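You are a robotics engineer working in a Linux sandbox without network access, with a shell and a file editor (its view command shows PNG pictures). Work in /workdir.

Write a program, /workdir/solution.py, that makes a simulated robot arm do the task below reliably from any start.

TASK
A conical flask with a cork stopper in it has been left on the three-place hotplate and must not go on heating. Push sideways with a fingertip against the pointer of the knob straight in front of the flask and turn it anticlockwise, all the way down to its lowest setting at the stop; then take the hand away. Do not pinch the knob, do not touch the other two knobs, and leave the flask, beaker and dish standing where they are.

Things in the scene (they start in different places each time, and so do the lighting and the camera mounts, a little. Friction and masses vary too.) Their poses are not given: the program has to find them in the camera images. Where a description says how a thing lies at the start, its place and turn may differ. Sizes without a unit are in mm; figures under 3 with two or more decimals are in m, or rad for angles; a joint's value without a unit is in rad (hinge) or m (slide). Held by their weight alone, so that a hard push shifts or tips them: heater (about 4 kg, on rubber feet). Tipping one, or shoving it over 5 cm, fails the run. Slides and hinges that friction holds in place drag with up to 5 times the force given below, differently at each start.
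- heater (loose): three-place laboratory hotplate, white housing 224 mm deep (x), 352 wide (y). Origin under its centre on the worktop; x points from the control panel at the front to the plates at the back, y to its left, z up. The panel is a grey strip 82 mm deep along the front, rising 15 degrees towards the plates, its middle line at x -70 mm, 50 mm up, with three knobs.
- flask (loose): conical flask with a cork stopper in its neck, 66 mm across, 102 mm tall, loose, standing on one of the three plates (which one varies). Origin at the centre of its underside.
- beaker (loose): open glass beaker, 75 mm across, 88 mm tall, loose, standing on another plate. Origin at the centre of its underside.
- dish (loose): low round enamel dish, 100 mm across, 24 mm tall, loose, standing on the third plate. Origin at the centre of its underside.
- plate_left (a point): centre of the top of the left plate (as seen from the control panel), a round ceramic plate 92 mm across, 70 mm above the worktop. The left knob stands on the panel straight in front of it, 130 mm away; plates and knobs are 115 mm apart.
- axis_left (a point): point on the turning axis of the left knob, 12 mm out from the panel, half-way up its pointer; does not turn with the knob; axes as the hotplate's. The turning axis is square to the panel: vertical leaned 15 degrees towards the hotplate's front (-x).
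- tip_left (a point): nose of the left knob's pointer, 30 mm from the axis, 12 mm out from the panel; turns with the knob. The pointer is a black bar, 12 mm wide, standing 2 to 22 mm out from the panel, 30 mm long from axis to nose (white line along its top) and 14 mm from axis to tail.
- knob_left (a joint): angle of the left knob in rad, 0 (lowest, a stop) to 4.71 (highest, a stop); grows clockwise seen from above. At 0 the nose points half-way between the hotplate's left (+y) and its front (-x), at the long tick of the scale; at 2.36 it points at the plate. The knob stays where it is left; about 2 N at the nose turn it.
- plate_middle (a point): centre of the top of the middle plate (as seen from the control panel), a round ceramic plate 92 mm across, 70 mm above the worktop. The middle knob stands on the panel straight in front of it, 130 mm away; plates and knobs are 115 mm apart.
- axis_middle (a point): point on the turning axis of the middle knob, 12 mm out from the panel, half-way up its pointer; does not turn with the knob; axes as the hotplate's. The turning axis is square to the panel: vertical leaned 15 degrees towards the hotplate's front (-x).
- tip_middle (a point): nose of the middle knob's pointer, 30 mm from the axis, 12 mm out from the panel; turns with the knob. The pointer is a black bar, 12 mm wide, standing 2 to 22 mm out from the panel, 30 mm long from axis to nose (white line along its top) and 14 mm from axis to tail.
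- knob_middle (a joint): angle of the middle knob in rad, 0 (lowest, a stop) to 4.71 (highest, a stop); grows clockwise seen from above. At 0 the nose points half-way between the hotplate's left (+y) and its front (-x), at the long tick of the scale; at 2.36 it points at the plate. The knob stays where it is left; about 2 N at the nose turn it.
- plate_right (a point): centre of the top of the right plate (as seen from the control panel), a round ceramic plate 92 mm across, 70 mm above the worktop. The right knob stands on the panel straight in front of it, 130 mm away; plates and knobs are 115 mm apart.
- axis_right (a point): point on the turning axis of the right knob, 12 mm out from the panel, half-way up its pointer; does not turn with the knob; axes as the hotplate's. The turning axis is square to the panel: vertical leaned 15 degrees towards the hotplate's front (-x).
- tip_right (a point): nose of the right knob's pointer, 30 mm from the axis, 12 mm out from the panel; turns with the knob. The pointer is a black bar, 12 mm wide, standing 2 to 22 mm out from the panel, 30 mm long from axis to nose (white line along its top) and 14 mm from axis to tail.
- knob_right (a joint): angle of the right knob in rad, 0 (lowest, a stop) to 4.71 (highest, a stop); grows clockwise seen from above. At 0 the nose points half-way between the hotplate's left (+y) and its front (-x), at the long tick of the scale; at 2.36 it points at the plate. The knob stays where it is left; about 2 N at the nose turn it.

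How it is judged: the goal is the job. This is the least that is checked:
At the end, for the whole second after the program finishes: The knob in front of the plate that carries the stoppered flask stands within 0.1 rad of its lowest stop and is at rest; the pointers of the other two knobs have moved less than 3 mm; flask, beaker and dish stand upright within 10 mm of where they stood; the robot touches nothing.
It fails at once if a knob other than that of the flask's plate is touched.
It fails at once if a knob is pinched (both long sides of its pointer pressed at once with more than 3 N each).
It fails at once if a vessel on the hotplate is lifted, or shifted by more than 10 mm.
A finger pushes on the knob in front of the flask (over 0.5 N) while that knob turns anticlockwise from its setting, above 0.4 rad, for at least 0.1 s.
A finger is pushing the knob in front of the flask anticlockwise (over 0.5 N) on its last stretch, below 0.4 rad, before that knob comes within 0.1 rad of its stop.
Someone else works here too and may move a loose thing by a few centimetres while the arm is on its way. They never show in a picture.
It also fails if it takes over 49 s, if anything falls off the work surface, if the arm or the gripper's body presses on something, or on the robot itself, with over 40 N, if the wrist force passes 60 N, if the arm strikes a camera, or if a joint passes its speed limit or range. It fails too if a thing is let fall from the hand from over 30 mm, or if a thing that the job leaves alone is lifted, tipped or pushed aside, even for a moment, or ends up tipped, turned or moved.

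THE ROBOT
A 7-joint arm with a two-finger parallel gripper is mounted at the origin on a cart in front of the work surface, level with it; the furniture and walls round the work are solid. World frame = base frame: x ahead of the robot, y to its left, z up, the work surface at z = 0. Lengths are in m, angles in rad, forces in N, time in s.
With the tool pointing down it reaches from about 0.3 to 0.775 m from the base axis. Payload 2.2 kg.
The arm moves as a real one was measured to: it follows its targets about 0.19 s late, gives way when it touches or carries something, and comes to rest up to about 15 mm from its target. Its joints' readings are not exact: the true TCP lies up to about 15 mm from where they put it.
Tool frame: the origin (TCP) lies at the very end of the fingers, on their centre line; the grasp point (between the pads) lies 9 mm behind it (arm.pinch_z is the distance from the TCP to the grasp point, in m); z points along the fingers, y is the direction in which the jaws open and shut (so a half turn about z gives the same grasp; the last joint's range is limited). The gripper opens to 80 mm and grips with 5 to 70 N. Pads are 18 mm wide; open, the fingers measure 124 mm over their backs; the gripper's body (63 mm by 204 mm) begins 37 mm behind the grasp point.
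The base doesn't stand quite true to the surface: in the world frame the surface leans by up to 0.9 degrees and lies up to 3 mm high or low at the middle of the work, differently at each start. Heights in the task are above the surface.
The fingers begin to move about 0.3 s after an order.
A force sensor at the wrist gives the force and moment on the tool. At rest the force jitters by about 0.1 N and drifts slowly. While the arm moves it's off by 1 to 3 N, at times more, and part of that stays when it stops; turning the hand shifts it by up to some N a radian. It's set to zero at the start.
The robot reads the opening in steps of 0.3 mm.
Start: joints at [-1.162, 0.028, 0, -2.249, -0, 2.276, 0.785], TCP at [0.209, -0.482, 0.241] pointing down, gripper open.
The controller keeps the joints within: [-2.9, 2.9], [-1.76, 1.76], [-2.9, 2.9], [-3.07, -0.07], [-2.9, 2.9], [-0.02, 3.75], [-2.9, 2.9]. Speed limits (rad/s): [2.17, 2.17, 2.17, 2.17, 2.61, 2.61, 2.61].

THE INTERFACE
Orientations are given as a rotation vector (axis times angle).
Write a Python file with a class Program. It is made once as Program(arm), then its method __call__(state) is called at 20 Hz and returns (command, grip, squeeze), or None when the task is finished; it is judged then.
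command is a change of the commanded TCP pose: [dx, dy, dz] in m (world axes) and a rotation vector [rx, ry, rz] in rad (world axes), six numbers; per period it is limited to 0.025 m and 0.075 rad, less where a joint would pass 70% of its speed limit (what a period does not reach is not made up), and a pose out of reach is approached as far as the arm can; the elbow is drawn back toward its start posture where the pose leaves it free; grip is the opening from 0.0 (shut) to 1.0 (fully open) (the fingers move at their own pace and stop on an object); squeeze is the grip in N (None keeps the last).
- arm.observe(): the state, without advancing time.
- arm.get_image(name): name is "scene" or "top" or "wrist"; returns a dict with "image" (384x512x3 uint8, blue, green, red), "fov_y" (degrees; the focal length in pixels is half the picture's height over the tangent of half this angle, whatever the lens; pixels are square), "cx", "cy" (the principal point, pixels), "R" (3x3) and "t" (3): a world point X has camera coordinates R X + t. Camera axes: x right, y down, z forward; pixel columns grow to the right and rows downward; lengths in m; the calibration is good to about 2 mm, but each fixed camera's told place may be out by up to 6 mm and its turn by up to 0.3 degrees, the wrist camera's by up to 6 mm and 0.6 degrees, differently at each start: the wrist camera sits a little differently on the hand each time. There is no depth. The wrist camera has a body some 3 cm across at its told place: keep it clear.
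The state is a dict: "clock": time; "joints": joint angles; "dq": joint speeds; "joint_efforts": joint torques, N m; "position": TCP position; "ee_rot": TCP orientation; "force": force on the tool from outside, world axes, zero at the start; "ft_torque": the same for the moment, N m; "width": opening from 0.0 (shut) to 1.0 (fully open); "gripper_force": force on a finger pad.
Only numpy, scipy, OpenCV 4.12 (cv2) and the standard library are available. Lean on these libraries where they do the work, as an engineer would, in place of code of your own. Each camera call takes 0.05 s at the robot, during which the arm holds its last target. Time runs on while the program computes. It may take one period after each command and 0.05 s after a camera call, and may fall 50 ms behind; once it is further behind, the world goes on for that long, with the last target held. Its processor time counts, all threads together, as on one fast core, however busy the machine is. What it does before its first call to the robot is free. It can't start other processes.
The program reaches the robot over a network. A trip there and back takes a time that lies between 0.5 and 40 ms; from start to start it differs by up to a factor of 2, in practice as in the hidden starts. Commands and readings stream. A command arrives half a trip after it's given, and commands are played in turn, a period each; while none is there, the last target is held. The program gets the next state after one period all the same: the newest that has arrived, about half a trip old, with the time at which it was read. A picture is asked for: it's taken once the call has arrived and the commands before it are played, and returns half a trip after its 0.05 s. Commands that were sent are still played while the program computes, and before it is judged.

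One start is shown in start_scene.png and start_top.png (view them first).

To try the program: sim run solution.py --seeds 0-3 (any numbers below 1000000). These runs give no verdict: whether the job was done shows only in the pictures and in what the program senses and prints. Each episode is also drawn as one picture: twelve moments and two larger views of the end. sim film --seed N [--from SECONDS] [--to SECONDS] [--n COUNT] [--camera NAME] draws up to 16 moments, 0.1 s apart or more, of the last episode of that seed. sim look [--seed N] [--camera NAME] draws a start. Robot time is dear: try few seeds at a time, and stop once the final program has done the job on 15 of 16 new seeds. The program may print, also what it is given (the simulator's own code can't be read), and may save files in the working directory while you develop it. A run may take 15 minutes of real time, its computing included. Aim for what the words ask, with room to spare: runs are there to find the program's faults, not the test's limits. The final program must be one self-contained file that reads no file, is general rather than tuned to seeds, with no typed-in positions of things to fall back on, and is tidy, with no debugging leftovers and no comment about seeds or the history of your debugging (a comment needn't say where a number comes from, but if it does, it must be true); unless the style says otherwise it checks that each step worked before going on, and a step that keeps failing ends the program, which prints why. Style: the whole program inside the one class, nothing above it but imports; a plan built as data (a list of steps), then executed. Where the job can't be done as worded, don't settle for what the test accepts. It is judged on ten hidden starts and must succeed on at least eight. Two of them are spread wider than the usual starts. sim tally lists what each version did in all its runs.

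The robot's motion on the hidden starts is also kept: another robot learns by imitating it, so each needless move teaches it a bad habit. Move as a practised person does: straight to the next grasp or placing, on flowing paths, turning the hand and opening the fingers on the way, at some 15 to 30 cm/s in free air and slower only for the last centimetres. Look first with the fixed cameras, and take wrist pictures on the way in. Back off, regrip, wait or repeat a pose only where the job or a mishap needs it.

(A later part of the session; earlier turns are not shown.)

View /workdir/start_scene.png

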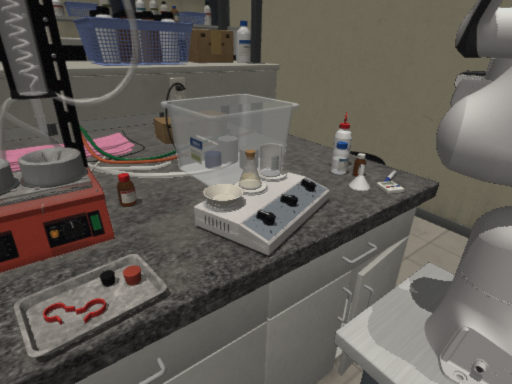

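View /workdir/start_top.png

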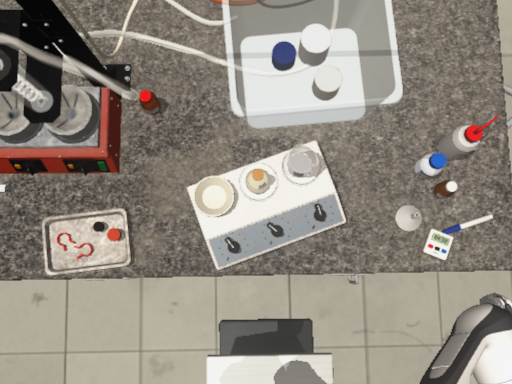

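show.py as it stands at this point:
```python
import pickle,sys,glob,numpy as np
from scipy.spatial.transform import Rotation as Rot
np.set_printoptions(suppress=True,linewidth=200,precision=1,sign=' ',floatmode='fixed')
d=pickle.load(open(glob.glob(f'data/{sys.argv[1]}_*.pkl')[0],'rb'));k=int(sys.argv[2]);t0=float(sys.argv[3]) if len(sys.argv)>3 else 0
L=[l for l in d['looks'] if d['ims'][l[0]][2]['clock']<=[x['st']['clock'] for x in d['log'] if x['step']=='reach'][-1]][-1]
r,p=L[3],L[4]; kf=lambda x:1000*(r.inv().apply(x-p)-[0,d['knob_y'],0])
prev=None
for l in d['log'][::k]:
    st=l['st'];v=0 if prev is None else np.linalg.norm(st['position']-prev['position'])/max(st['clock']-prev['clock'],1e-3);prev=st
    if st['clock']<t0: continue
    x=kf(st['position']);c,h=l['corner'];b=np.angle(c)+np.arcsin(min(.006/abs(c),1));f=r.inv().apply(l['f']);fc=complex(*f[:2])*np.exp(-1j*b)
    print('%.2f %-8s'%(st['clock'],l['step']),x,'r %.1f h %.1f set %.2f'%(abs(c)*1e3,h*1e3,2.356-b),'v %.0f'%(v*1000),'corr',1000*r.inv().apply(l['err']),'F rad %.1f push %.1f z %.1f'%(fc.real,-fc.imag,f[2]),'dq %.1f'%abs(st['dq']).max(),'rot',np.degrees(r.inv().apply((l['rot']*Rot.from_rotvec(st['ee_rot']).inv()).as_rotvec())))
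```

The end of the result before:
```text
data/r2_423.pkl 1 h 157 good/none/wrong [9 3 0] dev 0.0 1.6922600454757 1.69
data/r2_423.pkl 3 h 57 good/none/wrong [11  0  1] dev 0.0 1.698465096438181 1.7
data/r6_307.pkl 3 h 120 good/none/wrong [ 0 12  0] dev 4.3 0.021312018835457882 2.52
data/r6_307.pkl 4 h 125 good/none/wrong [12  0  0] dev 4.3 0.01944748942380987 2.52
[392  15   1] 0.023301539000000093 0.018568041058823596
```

```bash
cd /workdir; python3 mkdbg.py; sim run dbg.py --seeds 3 | grep -v drawn;  sim run dbg.py --seeds 6-11 | grep -v drawn
```

```text
seed 3: ran (8.27 s)
  peaks (forces smoothed over 0.04 s; joint_speed as a share of its limit): {'wrist_N': 14.51, 'joint_speed': 0.66}
  printed:
    flask on the right plate, its knob at about 1.7 rad
    top [ 431.  -246.8   50. ] yaw -1.0
    look t=1.06 True [ 424.8 -250.7   46.7] yaw -0.2 set 1.650 tcp [ -53. -129.  195.]
    look t=1.49 True [ 428.  -250.    48.5] yaw -0.1 set 1.692 tcp [-15. -64. 157.]
    look t=1.92 True [ 430.8 -249.1   49.5] yaw 0.0 set 1.692 tcp [  7. -28. 107.]
    look t=2.34 True [ 432.1 -248.9   49.7] yaw 0.0 set 1.696 tcp [ 22. -20.  56.]
    look t=2.77 True [ 432.5 -248.7   49.8] yaw 0.1 set 1.696 tcp [ 28. -17.  31.]
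    look t=6.96 True [ 431.4 -249.5   49.5] yaw 0.1 set 0.010 tcp [ -8.   5. 121.]
    done: the knob stands at 0.01 rad
    r7_908 drag 8.6 r 21.1-27.1 h 8.0-9.6 corr [ 4. -3. -3.] turn 3.1-5.7 endset 0.04 q6 3.11
1 run
seed 6: ran (9.92 s)
  peaks (forces smoothed over 0.04 s; joint_speed as a share of its limit): {'wrist_N': 22.47, 'joint_speed': 0.7}
  printed:
    flask on the middle plate, its knob at about 2.4 rad
    top [450.7 -66.7  50. ] yaw 8.0
    look t=1.73 True [448.1 -70.5  55.9] yaw 9.1 set 2.428 tcp [ -47. -119.  161.]
    look t=2.16 True [450.9 -69.2  57.1] yaw 9.2 set 2.419 tcp [-16. -66. 125.]
    look t=2.58 True [452.7 -68.2  57.5] yaw 9.3 set 2.415 tcp [  5. -40.  76.]
    look t=3.02 True [453.4 -68.   57.5] yaw 9.3 set 2.415 tcp [ 16. -33.  38.]
    look t=8.60 True [454.4 -67.9  57.7] yaw 9.3 set 0.009 tcp [ 3. 15. 77.]
    done: the knob stands at 0.01 rad
    r9_874 drag 15.5 r 21.2-24.1 h 7.8-8.8 corr [ 5.  2. -3.] turn 3.5-7.2 endset -0.03 q6 3.24
seed 7: ran (8.89 s)
  peaks (forces smoothed over 0.04 s; joint_speed as a share of its limit): {'wrist_N': 13.42, 'joint_speed': 0.49}
  printed:
    flask on the right plate, its knob at about 1.6 rad
    top [508.9 -24.5  50. ] yaw 9.0
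    look t=1.92 True [504.8 -32.   52.1] yaw 9.9 set 1.600 tcp [ -56. -111.  176.]
    look t=2.34 True [507.7 -31.1  54.2] yaw 9.9 set 1.593 tcp [-22. -61. 134.]
    look t=2.77 True [509.6 -30.6  55. ] yaw 10.0 set 1.593 tcp [ 14. -26.  85.]
    look t=3.20 False [509.6 -30.6  55. ] yaw 10.0 set 1.593 tcp [ 26. -17.  45.]
    look t=7.58 True [511.5 -30.8  56.1] yaw 10.0 set 0.013 tcp [ -7.   8. 120.]
    done: the knob stands at 0.01 rad
    r8_597 drag 6.0 r 22.2-24.2 h 7.2-8.9 corr [ 5.  0. -3.] turn 3.7-6.3 endset 0.08 q6 3.14
seed 8: ran (11.11 s)
  peaks (forces smoothed over 0.04 s; joint_speed as a share of its limit): {'wrist_N': 19.69, 'joint_speed': 0.62}
  printed:
    flask on the middle plate, its knob at about 2.1 rad
    top [448.3 139.6  50. ] yaw 11.0
    look t=2.42 True [451.9 138.1  52.3] yaw 12.0 set 2.100 tcp [ -44. -123.  154.]
    look t=2.86 True [453.6 139.6  53.7] yaw 12.0 set 2.101 tcp [ -6. -64. 111.]
    look t=3.29 True [453.4 139.2  53.3] yaw 12.0 set 2.098 tcp [ 19. -40.  68.]
    look t=3.73 True [452.8 139.4  53.3] yaw 12.0 set 2.098 tcp [ 23. -26.  35.]
    turn failed: the stop was not felt
    look t=9.80 True [452.2 130.2  55.8] yaw 13.3 set 0.005 tcp [ -3.  22. 120.]
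    done: the knob stands at 0.00 rad
    r11_996 drag 15.1 r 19.8-24.4 h 9.1-113.1 corr [ 4.  6. -5.] turn 4.2-9.7 endset -0.52 q6 3.30
seed 9: ran (9.42 s)
  peaks (forces smoothed over 0.04 s; joint_speed as a share of its limit): {'wrist_N': 10.76, 'joint_speed': 0.57}
  printed:
    flask on the left plate, its knob at about 2.2 rad
    top [449.3 107.5  50. ] yaw 11.0
    look t=2.30 True [446.5 101.2  52.6] yaw 12.3 set 2.237 tcp [ -36. -117.  152.]
    look t=2.72 True [448.2 103.1  53.5] yaw 12.3 set 2.228 tcp [ -8. -65. 112.]
    look t=3.13 True [448.  103.   53.2] yaw 12.2 set 2.230 tcp [ 17. -41.  69.]
    look t=3.55 True [447.1 103.2  53. ] yaw 12.2 set 2.230 tcp [ 21. -29.  34.]
    look t=8.12 True [448.8 104.6  55.5] yaw 12.2 set 0.009 tcp [ -8.  13. 121.]
    done: the knob stands at 0.01 rad
    r10_182 drag 5.5 r 20.3-23.1 h 9.4-10.0 corr [ 4.  4. -3.] turn 3.9-6.8 endset -0.02 q6 3.23
seed 10: ran (9.54 s)
  peaks (forces smoothed over 0.04 s; joint_speed as a share of its limit): {'wrist_N': 15.49, 'joint_speed': 0.47}
  printed:
    flask on the middle plate, its knob at about 2.3 rad
    top [456.8 -71.3  50. ] yaw -13.0
    look t=1.83 True [458.5 -78.4  55.9] yaw -12.1 set 2.500 tcp [ -10. -113.  145.]
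    look t=2.27 True [460.8 -76.7  56.4] yaw -12.0 set 2.494 tcp [ -2. -64. 108.]
    look t=2.71 True [461.  -76.2  56.1] yaw -12.0 set 2.493 tcp [ 14. -39.  62.]
    look t=3.14 True [460.8 -75.9  55.9] yaw -11.9 set 2.493 tcp [ 16. -33.  31.]
    look t=8.22 True [462.  -76.4  57.1] yaw -12.1 set 0.012 tcp [ -7.  13. 123.]
    done: the knob stands at 0.01 rad
    r12_601 drag 9.7 r 20.1-22.9 h 9.1-9.9 corr [ 5.  1. -3.] turn 3.5-6.9 endset -0.03 q6 3.24
seed 11: ran (9.72 s)
  peaks (forces smoothed over 0.04 s; joint_speed as a share of its limit): {'wrist_N': 20.73, 'joint_speed': 0.51}
  printed:
    flask on the right plate, its knob at about 2.6 rad
    top [ 459.9 -141.6   50. ] yaw -9.0
    look t=1.57 True [ 468.7 -145.9   47.2] yaw -7.9 set 2.550 tcp [ -32. -119.  163.]
    look t=2.01 True [ 471.4 -146.4   50.2] yaw -7.8 set 2.586 tcp [-13. -64. 120.]
    look t=2.44 True [ 472.8 -145.7   50.9] yaw -7.9 set 2.584 tcp [  8. -39.  65.]
    look t=2.88 True [ 472.5 -145.5   51.6] yaw -7.8 set 2.584 tcp [ 13. -36.  33.]
    look t=8.40 True [ 473.9 -146.4   54.3] yaw -7.9 set 0.000 tcp [ -7.  10. 121.]
    done: the knob stands at 0.00 rad
    r13_880 drag 15.1 r 20.6-23.6 h 9.0-9.8 corr [ 5. -1. -3.] turn 3.3-7.0 endset -0.04 q6 3.24
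6 run
```

```bash
cd /workdir; python3 show.py r11 2 4.1; python3 show.py r9 2 5.6
```

```text
4.17 turn     [ 23.8 -26.3  19.9] r 22.8 h 19.8 set 2.54 v 38 corr [ 4.2  5.5 -6.2] F rad -0.3 push 0.3 z 0.0 dq 0.3 rot [ 0.5 -0.7  0.6]
4.28 turn     [ 23.2 -26.2  15.5] r 22.3 h 15.4 set 2.54 v 45 corr [ 4.2  5.5 -6.2] F rad -0.0 push 0.0 z -0.4 dq 0.3 rot [ 0.5 -0.7  2.6]
4.38 turn     [ 22.7 -24.8  11.6] r 21.1 h 11.5 set 2.48 v 42 corr [ 4.2  5.5 -6.2] F rad -0.5 push 0.2 z -0.3 dq 0.2 rot [ 0.5 -0.8  4.4]
4.47 turn     [ 23.1 -21.9   9.5] r 20.3 h 9.5 set 2.34 v 35 corr [ 4.2  5.5 -6.2] F rad -0.7 push 0.2 z -0.2 dq 0.2 rot [ 0.4 -0.8  5.9]
4.58 turn     [ 24.9 -18.8   9.2] r 21.0 h 9.1 set 2.19 v 37 corr [ 4.2  5.5 -6.2] F rad -0.1 push -0.2 z 0.1 dq 0.3 rot [ 0.4 -0.7  6.7]
4.67 turn     [ 27.2 -16.1   9.6] r 22.6 h 9.5 set 2.09 v 35 corr [ 4.2  5.5 -6.2] F rad 0.2 push 0.3 z 0.2 dq 0.3 rot [ 0.3 -0.5  7.2]
4.78 turn     [ 28.0 -15.5   9.7] r 22.8 h 9.7 set 2.08 v 10 corr [ 4.2  5.5 -6.2] F rad -0.4 push 1.4 z -0.7 dq 0.4 rot [ 0.3 -0.4  8.4]
4.88 turn     [ 28.7 -15.1   9.8] r 22.8 h 9.7 set 2.07 v 8 corr [ 4.2  5.5 -6.2] F rad -0.6 push 3.4 z -0.5 dq 0.4 rot [ 0.3 -0.3  9.1]
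4.97 turn     [ 29.4 -14.6   9.7] r 22.8 h 9.7 set 2.06 v 9 corr [ 4.2  5.5 -6.2] F rad -1.5 push 4.7 z 0.1 dq 0.5 rot [ 0.4 -0.3  6.4]
5.08 turn     [ 30.1 -14.3   9.8] r 22.7 h 9.7 set 2.06 v 7 corr [ 4.2  5.5 -6.2] F rad -0.9 push 5.5 z -0.3 dq 0.3 rot [ 0.5 -0.2  3.8]
5.17 turn     [ 30.3 -14.0   9.7] r 22.7 h 9.6 set 2.06 v 4 corr [ 4.2  5.5 -6.2] F rad -0.5 push 7.3 z 1.5 dq 0.2 rot [ 0.7 -0.2  2.5]
5.28 turn     [ 30.5 -13.9   9.5] r 22.6 h 9.3 set 2.05 v 3 corr [ 4.2  5.5 -6.2] F rad -0.3 push 8.2 z 4.0 dq 0.2 rot [ 0.9 -0.2  2.0]
5.38 turn     [ 30.6 -13.8   9.5] r 22.7 h 9.2 set 2.05 v 1 corr [ 4.2  5.5 -6.2] F rad -1.0 push 9.7 z 5.0 dq 0.2 rot [ 1.2 -0.1  1.7]
5.47 turn     [ 30.7 -13.6   9.6] r 22.7 h 9.2 set 2.04 v 2 corr [ 4.2  5.5 -6.2] F rad -1.0 push 10.4 z 5.6 dq 0.2 rot [ 1.5 -0.1  1.5]
5.58 turn     [ 30.8 -12.7   9.6] r 22.7 h 9.2 set 2.01 v 9 corr [ 4.2  5.5 -6.2] F rad -1.4 push 10.6 z 6.1 dq 0.2 rot [ 1.7  0.0  1.9]
5.67 turn     [ 30.7 -11.1   9.7] r 22.8 h 9.3 set 1.94 v 16 corr [ 4.2  5.5 -6.2] F rad -1.4 push 11.0 z 5.1 dq 0.2 rot [ 1.8  0.2  3.0]
5.78 turn     [30.4 -9.0  9.9] r 22.8 h 9.4 set 1.85 v 21 corr [ 4.2  5.5 -6.2] F rad -0.5 push 11.6 z 3.6 dq 0.2 rot [ 1.8  0.4  4.5]
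5.88 turn     [30.1 -6.7 10.1] r 22.8 h 9.5 set 1.75 v 24 corr [ 4.2  5.5 -6.2] F rad -0.1 push 11.6 z 1.3 dq 0.2 rot [ 1.8  0.7  5.9]
5.97 turn     [29.5 -4.2 10.3] r 22.9 h 9.7 set 1.64 v 25 corr [ 4.2  5.5 -6.2] F rad 0.9 push 12.7 z -1.8 dq 0.2 rot [ 1.7  0.9  9.7]
6.08 turn     [28.9 -1.6 10.4] r 23.0 h 9.8 set 1.53 v 27 corr [ 4.2  5.5 -6.2] F rad 0.7 push 12.5 z -2.3 dq 0.4 rot [  1.5   1.2  13.1]
6.17 turn     [ 28.2   1.3  10.4] r 23.1 h 9.8 set 1.42 v 29 corr [ 4.2  5.5 -6.2] F rad 1.6 push 12.9 z -2.6 dq 0.6 rot [  1.3   1.4  15.4]
6.28 turn     [ 27.5   4.1  10.4] r 23.1 h 9.9 set 1.30 v 30 corr [ 4.2  5.5 -6.2] F rad 1.8 push 12.7 z -3.2 dq 0.6 rot [  1.1   1.7  16.4]
6.38 turn     [ 26.7   6.9  10.5] r 23.1 h 9.9 set 1.19 v 29 corr [ 4.2  5.5 -6.2] F rad 2.9 push 13.0 z -4.0 dq 0.7 rot [  0.9   2.0  16.6]
6.47 turn     [ 25.7   9.6  10.5] r 23.0 h 9.9 set 1.08 v 28 corr [ 4.2  5.5 -6.2] F rad 3.0 push 13.6 z -3.6 dq 0.7 rot [  0.6   2.2  16.3]
6.58 turn     [ 24.4  12.1  10.6] r 23.0 h 9.9 set 0.98 v 29 corr [ 4.2  5.5 -6.2] F rad 4.0 push 13.9 z -4.6 dq 0.7 rot [  0.4   2.4  16.0]
6.67 turn     [ 22.7  14.5  10.6] r 23.0 h 9.9 set 0.86 v 29 corr [ 4.2  5.5 -6.2] F rad 4.7 push 14.0 z -4.1 dq 0.7 rot [  0.1   2.6  16.1]
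6.78 turn     [ 20.7  16.7  10.7] r 22.9 h 9.9 set 0.74 v 30 corr [ 4.2  5.5 -6.2] F rad 4.7 push 14.6 z -3.8 dq 0.7 rot [-0.2  2.7 16.5]
6.88 turn     [ 18.3  18.8  10.7] r 22.9 h 9.9 set 0.61 v 31 corr [ 4.2  5.5 -6.2] F rad 4.5 push 14.3 z -3.8 dq 0.8 rot [-0.5  2.8 14.6]
6.97 turn     [ 15.6  20.5  10.7] r 22.9 h 9.9 set 0.48 v 32 corr [ 4.2  5.5 -6.2] F rad 5.1 push 15.0 z -3.5 dq 0.7 rot [-0.7  2.7 12.0]
7.08 turn     [ 12.6  21.6  10.6] r 23.0 h 9.8 set 0.35 v 31 corr [ 4.2  5.5 -6.2] F rad 4.8 push 15.4 z -2.4 dq 0.6 rot [-0.9  2.7 10.4]
7.17 turn     [  9.7  22.2  10.4] r 23.2 h 9.6 set 0.22 v 30 corr [ 4.2  5.5 -6.2] F rad 4.1 push 14.7 z 0.8 dq 0.6 rot [-1.2  2.6 11.2]
7.28 turn     [  7.1  22.4  10.2] r 23.3 h 9.4 set 0.11 v 26 corr [ 4.2  5.5 -6.2] F rad 3.3 push 14.0 z 2.7 dq 0.6 rot [-1.4  2.6  7.6]
7.38 turn     [  5.1  22.6  10.2] r 23.3 h 9.4 set 0.02 v 20 corr [ 4.2  5.5 -6.2] F rad 3.5 push 13.8 z 3.0 dq 0.5 rot [-1.3  2.5  3.8]
7.47 turn     [  4.5  22.8  10.5] r 23.3 h 9.7 set -0.01 v 8 corr [ 4.2  5.5 -6.2] F rad 3.0 push 17.9 z -0.9 dq 0.3 rot [-1.5  2.6  1.7]
7.58 turn     [  4.1  22.7  10.7] r 23.1 h 9.8 set -0.03 v 4 corr [ 4.2  5.5 -6.2] F rad 2.6 push 18.1 z -2.4 dq 0.1 rot [-1.6  2.7  0.7]
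7.67 turn     [  3.4  21.8  10.8] r 22.6 h 9.9 set -0.09 v 11 corr [ 4.2  5.5 -6.2] F rad 1.8 push 18.6 z -1.3 dq 0.2 rot [-1.7  2.8  0.1]
7.78 turn     [  2.9  21.1  10.9] r 22.2 h 10.0 set -0.14 v 10 corr [ 4.2  5.5 -6.2] F rad 0.9 push 18.9 z -0.8 dq 0.2 rot [-1.8  2.9 -0.2]
7.88 turn     [  2.5  20.5  11.0] r 22.0 h 10.1 set -0.17 v 7 corr [ 4.2  5.5 -6.2] F rad 0.0 push 19.2 z -0.2 dq 0.2 rot [-1.8  3.0 -0.3]
7.97 turn     [  2.1  20.0  11.1] r 21.8 h 10.1 set -0.20 v 6 corr [ 4.2  5.5 -6.2] F rad -0.6 push 19.4 z 0.3 dq 0.2 rot [-1.9  3.1 -0.4]
8.07 turn     [  1.8  19.6  11.2] r 21.7 h 10.2 set -0.23 v 6 corr [ 4.2  5.5 -6.2] F rad -1.3 push 19.8 z 0.4 dq 0.2 rot [-1.9  3.3 -0.4]
8.18 turn     [  1.5  19.1  11.3] r 21.5 h 10.2 set -0.25 v 6 corr [ 4.2  5.5 -6.2] F rad -1.6 push 19.8 z 1.3 dq 0.2 rot [-2.0  3.4 -0.5]
8.28 turn     [  1.2  18.6  11.4] r 21.4 h 10.3 set -0.28 v 6 corr [ 4.2  5.5 -6.2] F rad -2.2 push 20.4 z 1.7 dq 0.2 rot [-2.1  3.5 -0.5]
8.38 turn     [  0.8  18.0  11.5] r 21.2 h 10.4 set -0.32 v 7 corr [ 4.2  5.5 -6.2] F rad -3.2 push 20.4 z 1.9 dq 0.2 rot [-2.1  3.6 -0.5]
8.47 turn     [  0.3  17.0  11.7] r 21.0 h 10.5 set -0.37 v 11 corr [ 4.2  5.5 -6.2] F rad -4.5 push 20.6 z 1.8 dq 0.2 rot [-2.1  3.7 -0.5]
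8.57 turn     [-0.4 15.8 11.9] r 20.7 h 10.7 set -0.44 v 14 corr [ 4.2  5.5 -6.2] F rad -5.6 push 19.7 z 2.3 dq 0.2 rot [-2.1  3.7 -0.6]
8.68 turn     [-0.6 15.2 12.1] r 20.5 h 10.9 set -0.48 v 7 corr [ 4.2  5.5 -6.2] F rad -4.9 push 17.0 z 1.6 dq 0.2 rot [-2.1  3.7 -0.5]
8.78 turn     [-0.2 15.8 11.8] r 20.7 h 10.7 set -0.43 v 8 corr [ 4.2  5.5 -6.2] F rad -3.2 push 8.7 z 5.6 dq 0.3 rot [-2.0  3.6 -0.3]
8.88 turn     [  0.4  16.4  11.4] r 20.6 h 10.6 set -0.39 v 9 corr [ 4.2  5.5 -6.2] F rad -1.6 push 2.1 z 1.1 dq 0.5 rot [-1.3  2.7  0.0]
8.97 turn     [  0.7  19.3  12.3] r 22.4 h 11.9 set -0.26 v 31 corr [ 4.2  5.5 -6.2] F rad -0.6 push 1.3 z -1.6 dq 0.5 rot [-0.5  1.3  0.2]
9.07 turn     [  3.3  23.8  20.7] r 24.4 h 20.5 set -0.03 v 99 corr [ 4.2  5.5 -6.2] F rad 0.4 push 1.3 z -0.7 dq 0.5 rot [-0.3  0.6  0.3]
9.18 turn     [  7.0  25.3  35.9] r 24.0 h 35.7 set 0.13 v 157 corr [ 4.2  5.5 -6.2] F rad 0.5 push 1.2 z -0.6 dq 0.6 rot [-0.3  0.5  0.4]
9.28 turn     [  8.3  23.6  54.3] r 21.9 h 54.1 set 0.13 v 186 corr [ 4.2  5.5 -6.2] F rad 1.1 push 2.1 z 0.1 dq 0.7 rot [-0.2  0.5  0.4]
9.38 turn     [  6.9  20.9  72.6] r 20.1 h 72.4 set -0.01 v 185 corr [ 4.2  5.5 -6.2] F rad -0.3 push 2.0 z 1.0 dq 0.7 rot [-0.0  0.6  0.4]
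9.47 turn     [  3.8  18.8  88.8] r 20.0 h 88.7 set -0.19 v 167 corr [ 4.2  5.5 -6.2] F rad 0.9 push 1.8 z -0.3 dq 0.6 rot [ 0.1  0.6  0.4]
9.57 turn     [   0.4   16.8  102.4] r 20.9 h 102.2 set -0.37 v 141 corr [ 4.2  5.5 -6.2] F rad -0.1 push 1.8 z 0.7 dq 0.5 rot [ 0.2  0.6  0.4]
9.68 turn     [ -2.6  14.6 113.3] r 22.1 h 113.1 set -0.52 v 115 corr [ 4.2  5.5 -6.2] F rad -0.1 push 0.7 z 0.7 dq 0.4 rot [ 0.3  0.6  0.4]
5.67 turn     [30.3 -4.4  8.9] r 23.8 h 8.3 set 1.67 v 27 corr [ 4.3  1.1 -4.4] F rad 0.7 push 12.6 z 1.4 dq 0.2 rot [ 1.1  2.1  9.8]
5.77 turn     [29.7 -1.5  9.0] r 24.0 h 8.3 set 1.56 v 29 corr [ 4.3  1.1 -4.4] F rad 0.5 push 12.0 z 1.4 dq 0.2 rot [  1.0   2.3  13.4]
5.87 turn     [ 29.1   1.3   9.0] r 24.1 h 8.3 set 1.45 v 29 corr [ 4.3  1.1 -4.4] F rad 1.7 push 12.5 z 0.2 dq 0.4 rot [  0.9   2.5  15.4]
5.97 turn     [ 28.6   4.0   9.1] r 24.0 h 8.4 set 1.35 v 27 corr [ 4.3  1.1 -4.4] F rad 3.0 push 12.6 z -0.2 dq 0.5 rot [  0.8   2.7  15.4]
6.07 turn     [ 28.1   6.6   9.2] r 24.0 h 8.4 set 1.26 v 27 corr [ 4.3  1.1 -4.4] F rad 3.6 push 12.9 z -0.6 dq 0.5 rot [  0.6   2.8  14.8]
6.17 turn     [ 27.2   9.2   9.2] r 23.9 h 8.4 set 1.16 v 27 corr [ 4.3  1.1 -4.4] F rad 4.4 push 13.4 z -1.2 dq 0.5 rot [  0.5   2.9  14.4]
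6.27 turn     [ 26.0  11.7   9.2] r 23.9 h 8.4 set 1.06 v 28 corr [ 4.3  1.1 -4.4] F rad 5.4 push 13.6 z 0.3 dq 0.5 rot [  0.3   3.0  14.4]
6.37 turn     [ 24.5  14.0   9.1] r 23.9 h 8.3 set 0.96 v 28 corr [ 4.3  1.1 -4.4] F rad 6.0 push 13.7 z 0.3 dq 0.6 rot [  0.1   3.1  14.5]
6.47 turn     [ 22.8  16.3   9.1] r 23.9 h 8.2 set 0.85 v 28 corr [ 4.3  1.1 -4.4] F rad 6.7 push 14.0 z 1.1 dq 0.6 rot [-0.1  3.1 14.7]
6.57 turn     [ 20.7  18.3   9.0] r 23.8 h 8.2 set 0.74 v 29 corr [ 4.3  1.1 -4.4] F rad 7.5 push 14.3 z 2.6 dq 0.6 rot [-0.3  3.1 15.1]
6.67 turn     [ 18.3  20.2   8.9] r 23.8 h 8.1 set 0.61 v 31 corr [ 4.3  1.1 -4.4] F rad 8.5 push 14.7 z 4.1 dq 0.6 rot [-0.4  3.0 12.9]
6.77 turn     [ 15.3  21.8   8.8] r 23.8 h 8.0 set 0.48 v 33 corr [ 4.3  1.1 -4.4] F rad 9.5 push 15.4 z 5.5 dq 0.6 rot [-0.6  2.8 10.6]
6.87 turn     [ 11.7  22.7   8.6] r 23.9 h 7.9 set 0.32 v 38 corr [ 4.3  1.1 -4.4] F rad 8.3 push 15.4 z 7.4 dq 0.5 rot [-0.8  2.6 10.0]
6.97 turn     [  7.3  22.6   8.5] r 24.1 h 7.8 set 0.13 v 44 corr [ 4.3  1.1 -4.4] F rad 6.8 push 15.2 z 8.8 dq 0.5 rot [-0.9  2.3 10.1]
7.07 turn     [  4.5  22.3   8.8] r 24.0 h 8.1 set 0.01 v 28 corr [ 4.3  1.1 -4.4] F rad 4.3 push 18.7 z 1.9 dq 0.6 rot [-1.0  2.3  6.2]
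7.17 turn     [  4.2  23.3   8.9] r 24.0 h 8.2 set -0.00 v 10 corr [ 4.3  1.1 -4.4] F rad 3.7 push 20.0 z 0.8 dq 0.4 rot [-1.1  2.4  2.5]
7.27 withdraw [  4.2  23.7   8.9] r 23.9 h 8.1 set -0.00 v 4 corr [ 4.3  1.1 -4.4] F rad 5.5 push 20.1 z 2.4 dq 0.2 rot [-1.2  2.4  0.8]
7.37 withdraw [  4.1  23.9   8.9] r 23.9 h 8.2 set -0.00 v 2 corr [ 4.3  1.1 -4.4] F rad 5.2 push 20.8 z 2.1 dq 0.1 rot [-1.2  2.4 -0.1]
7.47 withdraw [  4.2  24.2   8.9] r 24.0 h 8.1 set 0.00 v 3 corr [ 4.3  1.1 -4.4] F rad 4.3 push 18.0 z 2.1 dq 0.0 rot [-1.2  2.5 -0.6]
7.57 withdraw [  4.5  24.8   8.8] r 24.3 h 8.0 set 0.03 v 7 corr [ 4.3  1.1 -4.4] F rad 2.9 push 9.8 z 5.0 dq 0.1 rot [-1.2  2.4 -0.6]
7.67 withdraw [  5.3  25.3   8.2] r 24.5 h 7.5 set 0.08 v 11 corr [ 4.3  1.1 -4.4] F rad -0.1 push 0.7 z 2.8 dq 0.3 rot [-1.0  2.3 -0.2]
7.77 withdraw [  6.8  26.9   9.2] r 25.5 h 8.8 set 0.16 v 24 corr [ 4.3  1.1 -4.4] F rad -0.9 push -1.3 z -0.6 dq 0.5 rot [-0.9  1.4  0.2]
7.87 withdraw [ 11.9  30.1  16.7] r 27.3 h 16.3 set 0.40 v 96 corr [ 4.3  1.1 -4.4] F rad -0.4 push -0.5 z 0.1 dq 1.2 rot [-1.2  1.2  0.4]
7.97 withdraw [ 17.3  30.2  28.9] r 27.1 h 28.4 set 0.60 v 133 corr [ 4.3  1.1 -4.4] F rad -0.9 push -0.2 z 0.2 dq 1.4 rot [-1.5  1.5  0.6]
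8.07 withdraw [ 19.3  27.4  41.5] r 24.5 h 40.9 set 0.66 v 131 corr [ 4.3  1.1 -4.4] F rad -1.4 push -0.8 z 0.0 dq 1.5 rot [-1.5  1.9  0.8]
8.17 withdraw [ 18.7  24.6  52.2] r 21.6 h 51.5 set 0.61 v 111 corr [ 4.3  1.1 -4.4] F rad -1.0 push -0.4 z 0.5 dq 1.5 rot [-1.5  2.1  0.9]
8.27 withdraw [ 17.4  22.7  60.9] r 19.7 h 60.1 set 0.53 v 90 corr [ 4.3  1.1 -4.4] F rad -0.8 push -0.6 z -0.0 dq 1.6 rot [-1.6  2.3  1.1]
8.37 withdraw [ 15.4  20.7  67.7] r 17.7 h 66.9 set 0.39 v 73 corr [ 4.3  1.1 -4.4] F rad -0.8 push -1.1 z 0.7 dq 1.7 rot [-1.7  2.3  1.2]
8.47 withdraw [ 11.2  18.4  72.2] r 16.3 h 71.6 set 0.08 v 66 corr [ 4.3  1.1 -4.4] F rad -0.3 push -1.0 z 0.2 dq 1.7 rot [-1.8  2.0  1.2]
```

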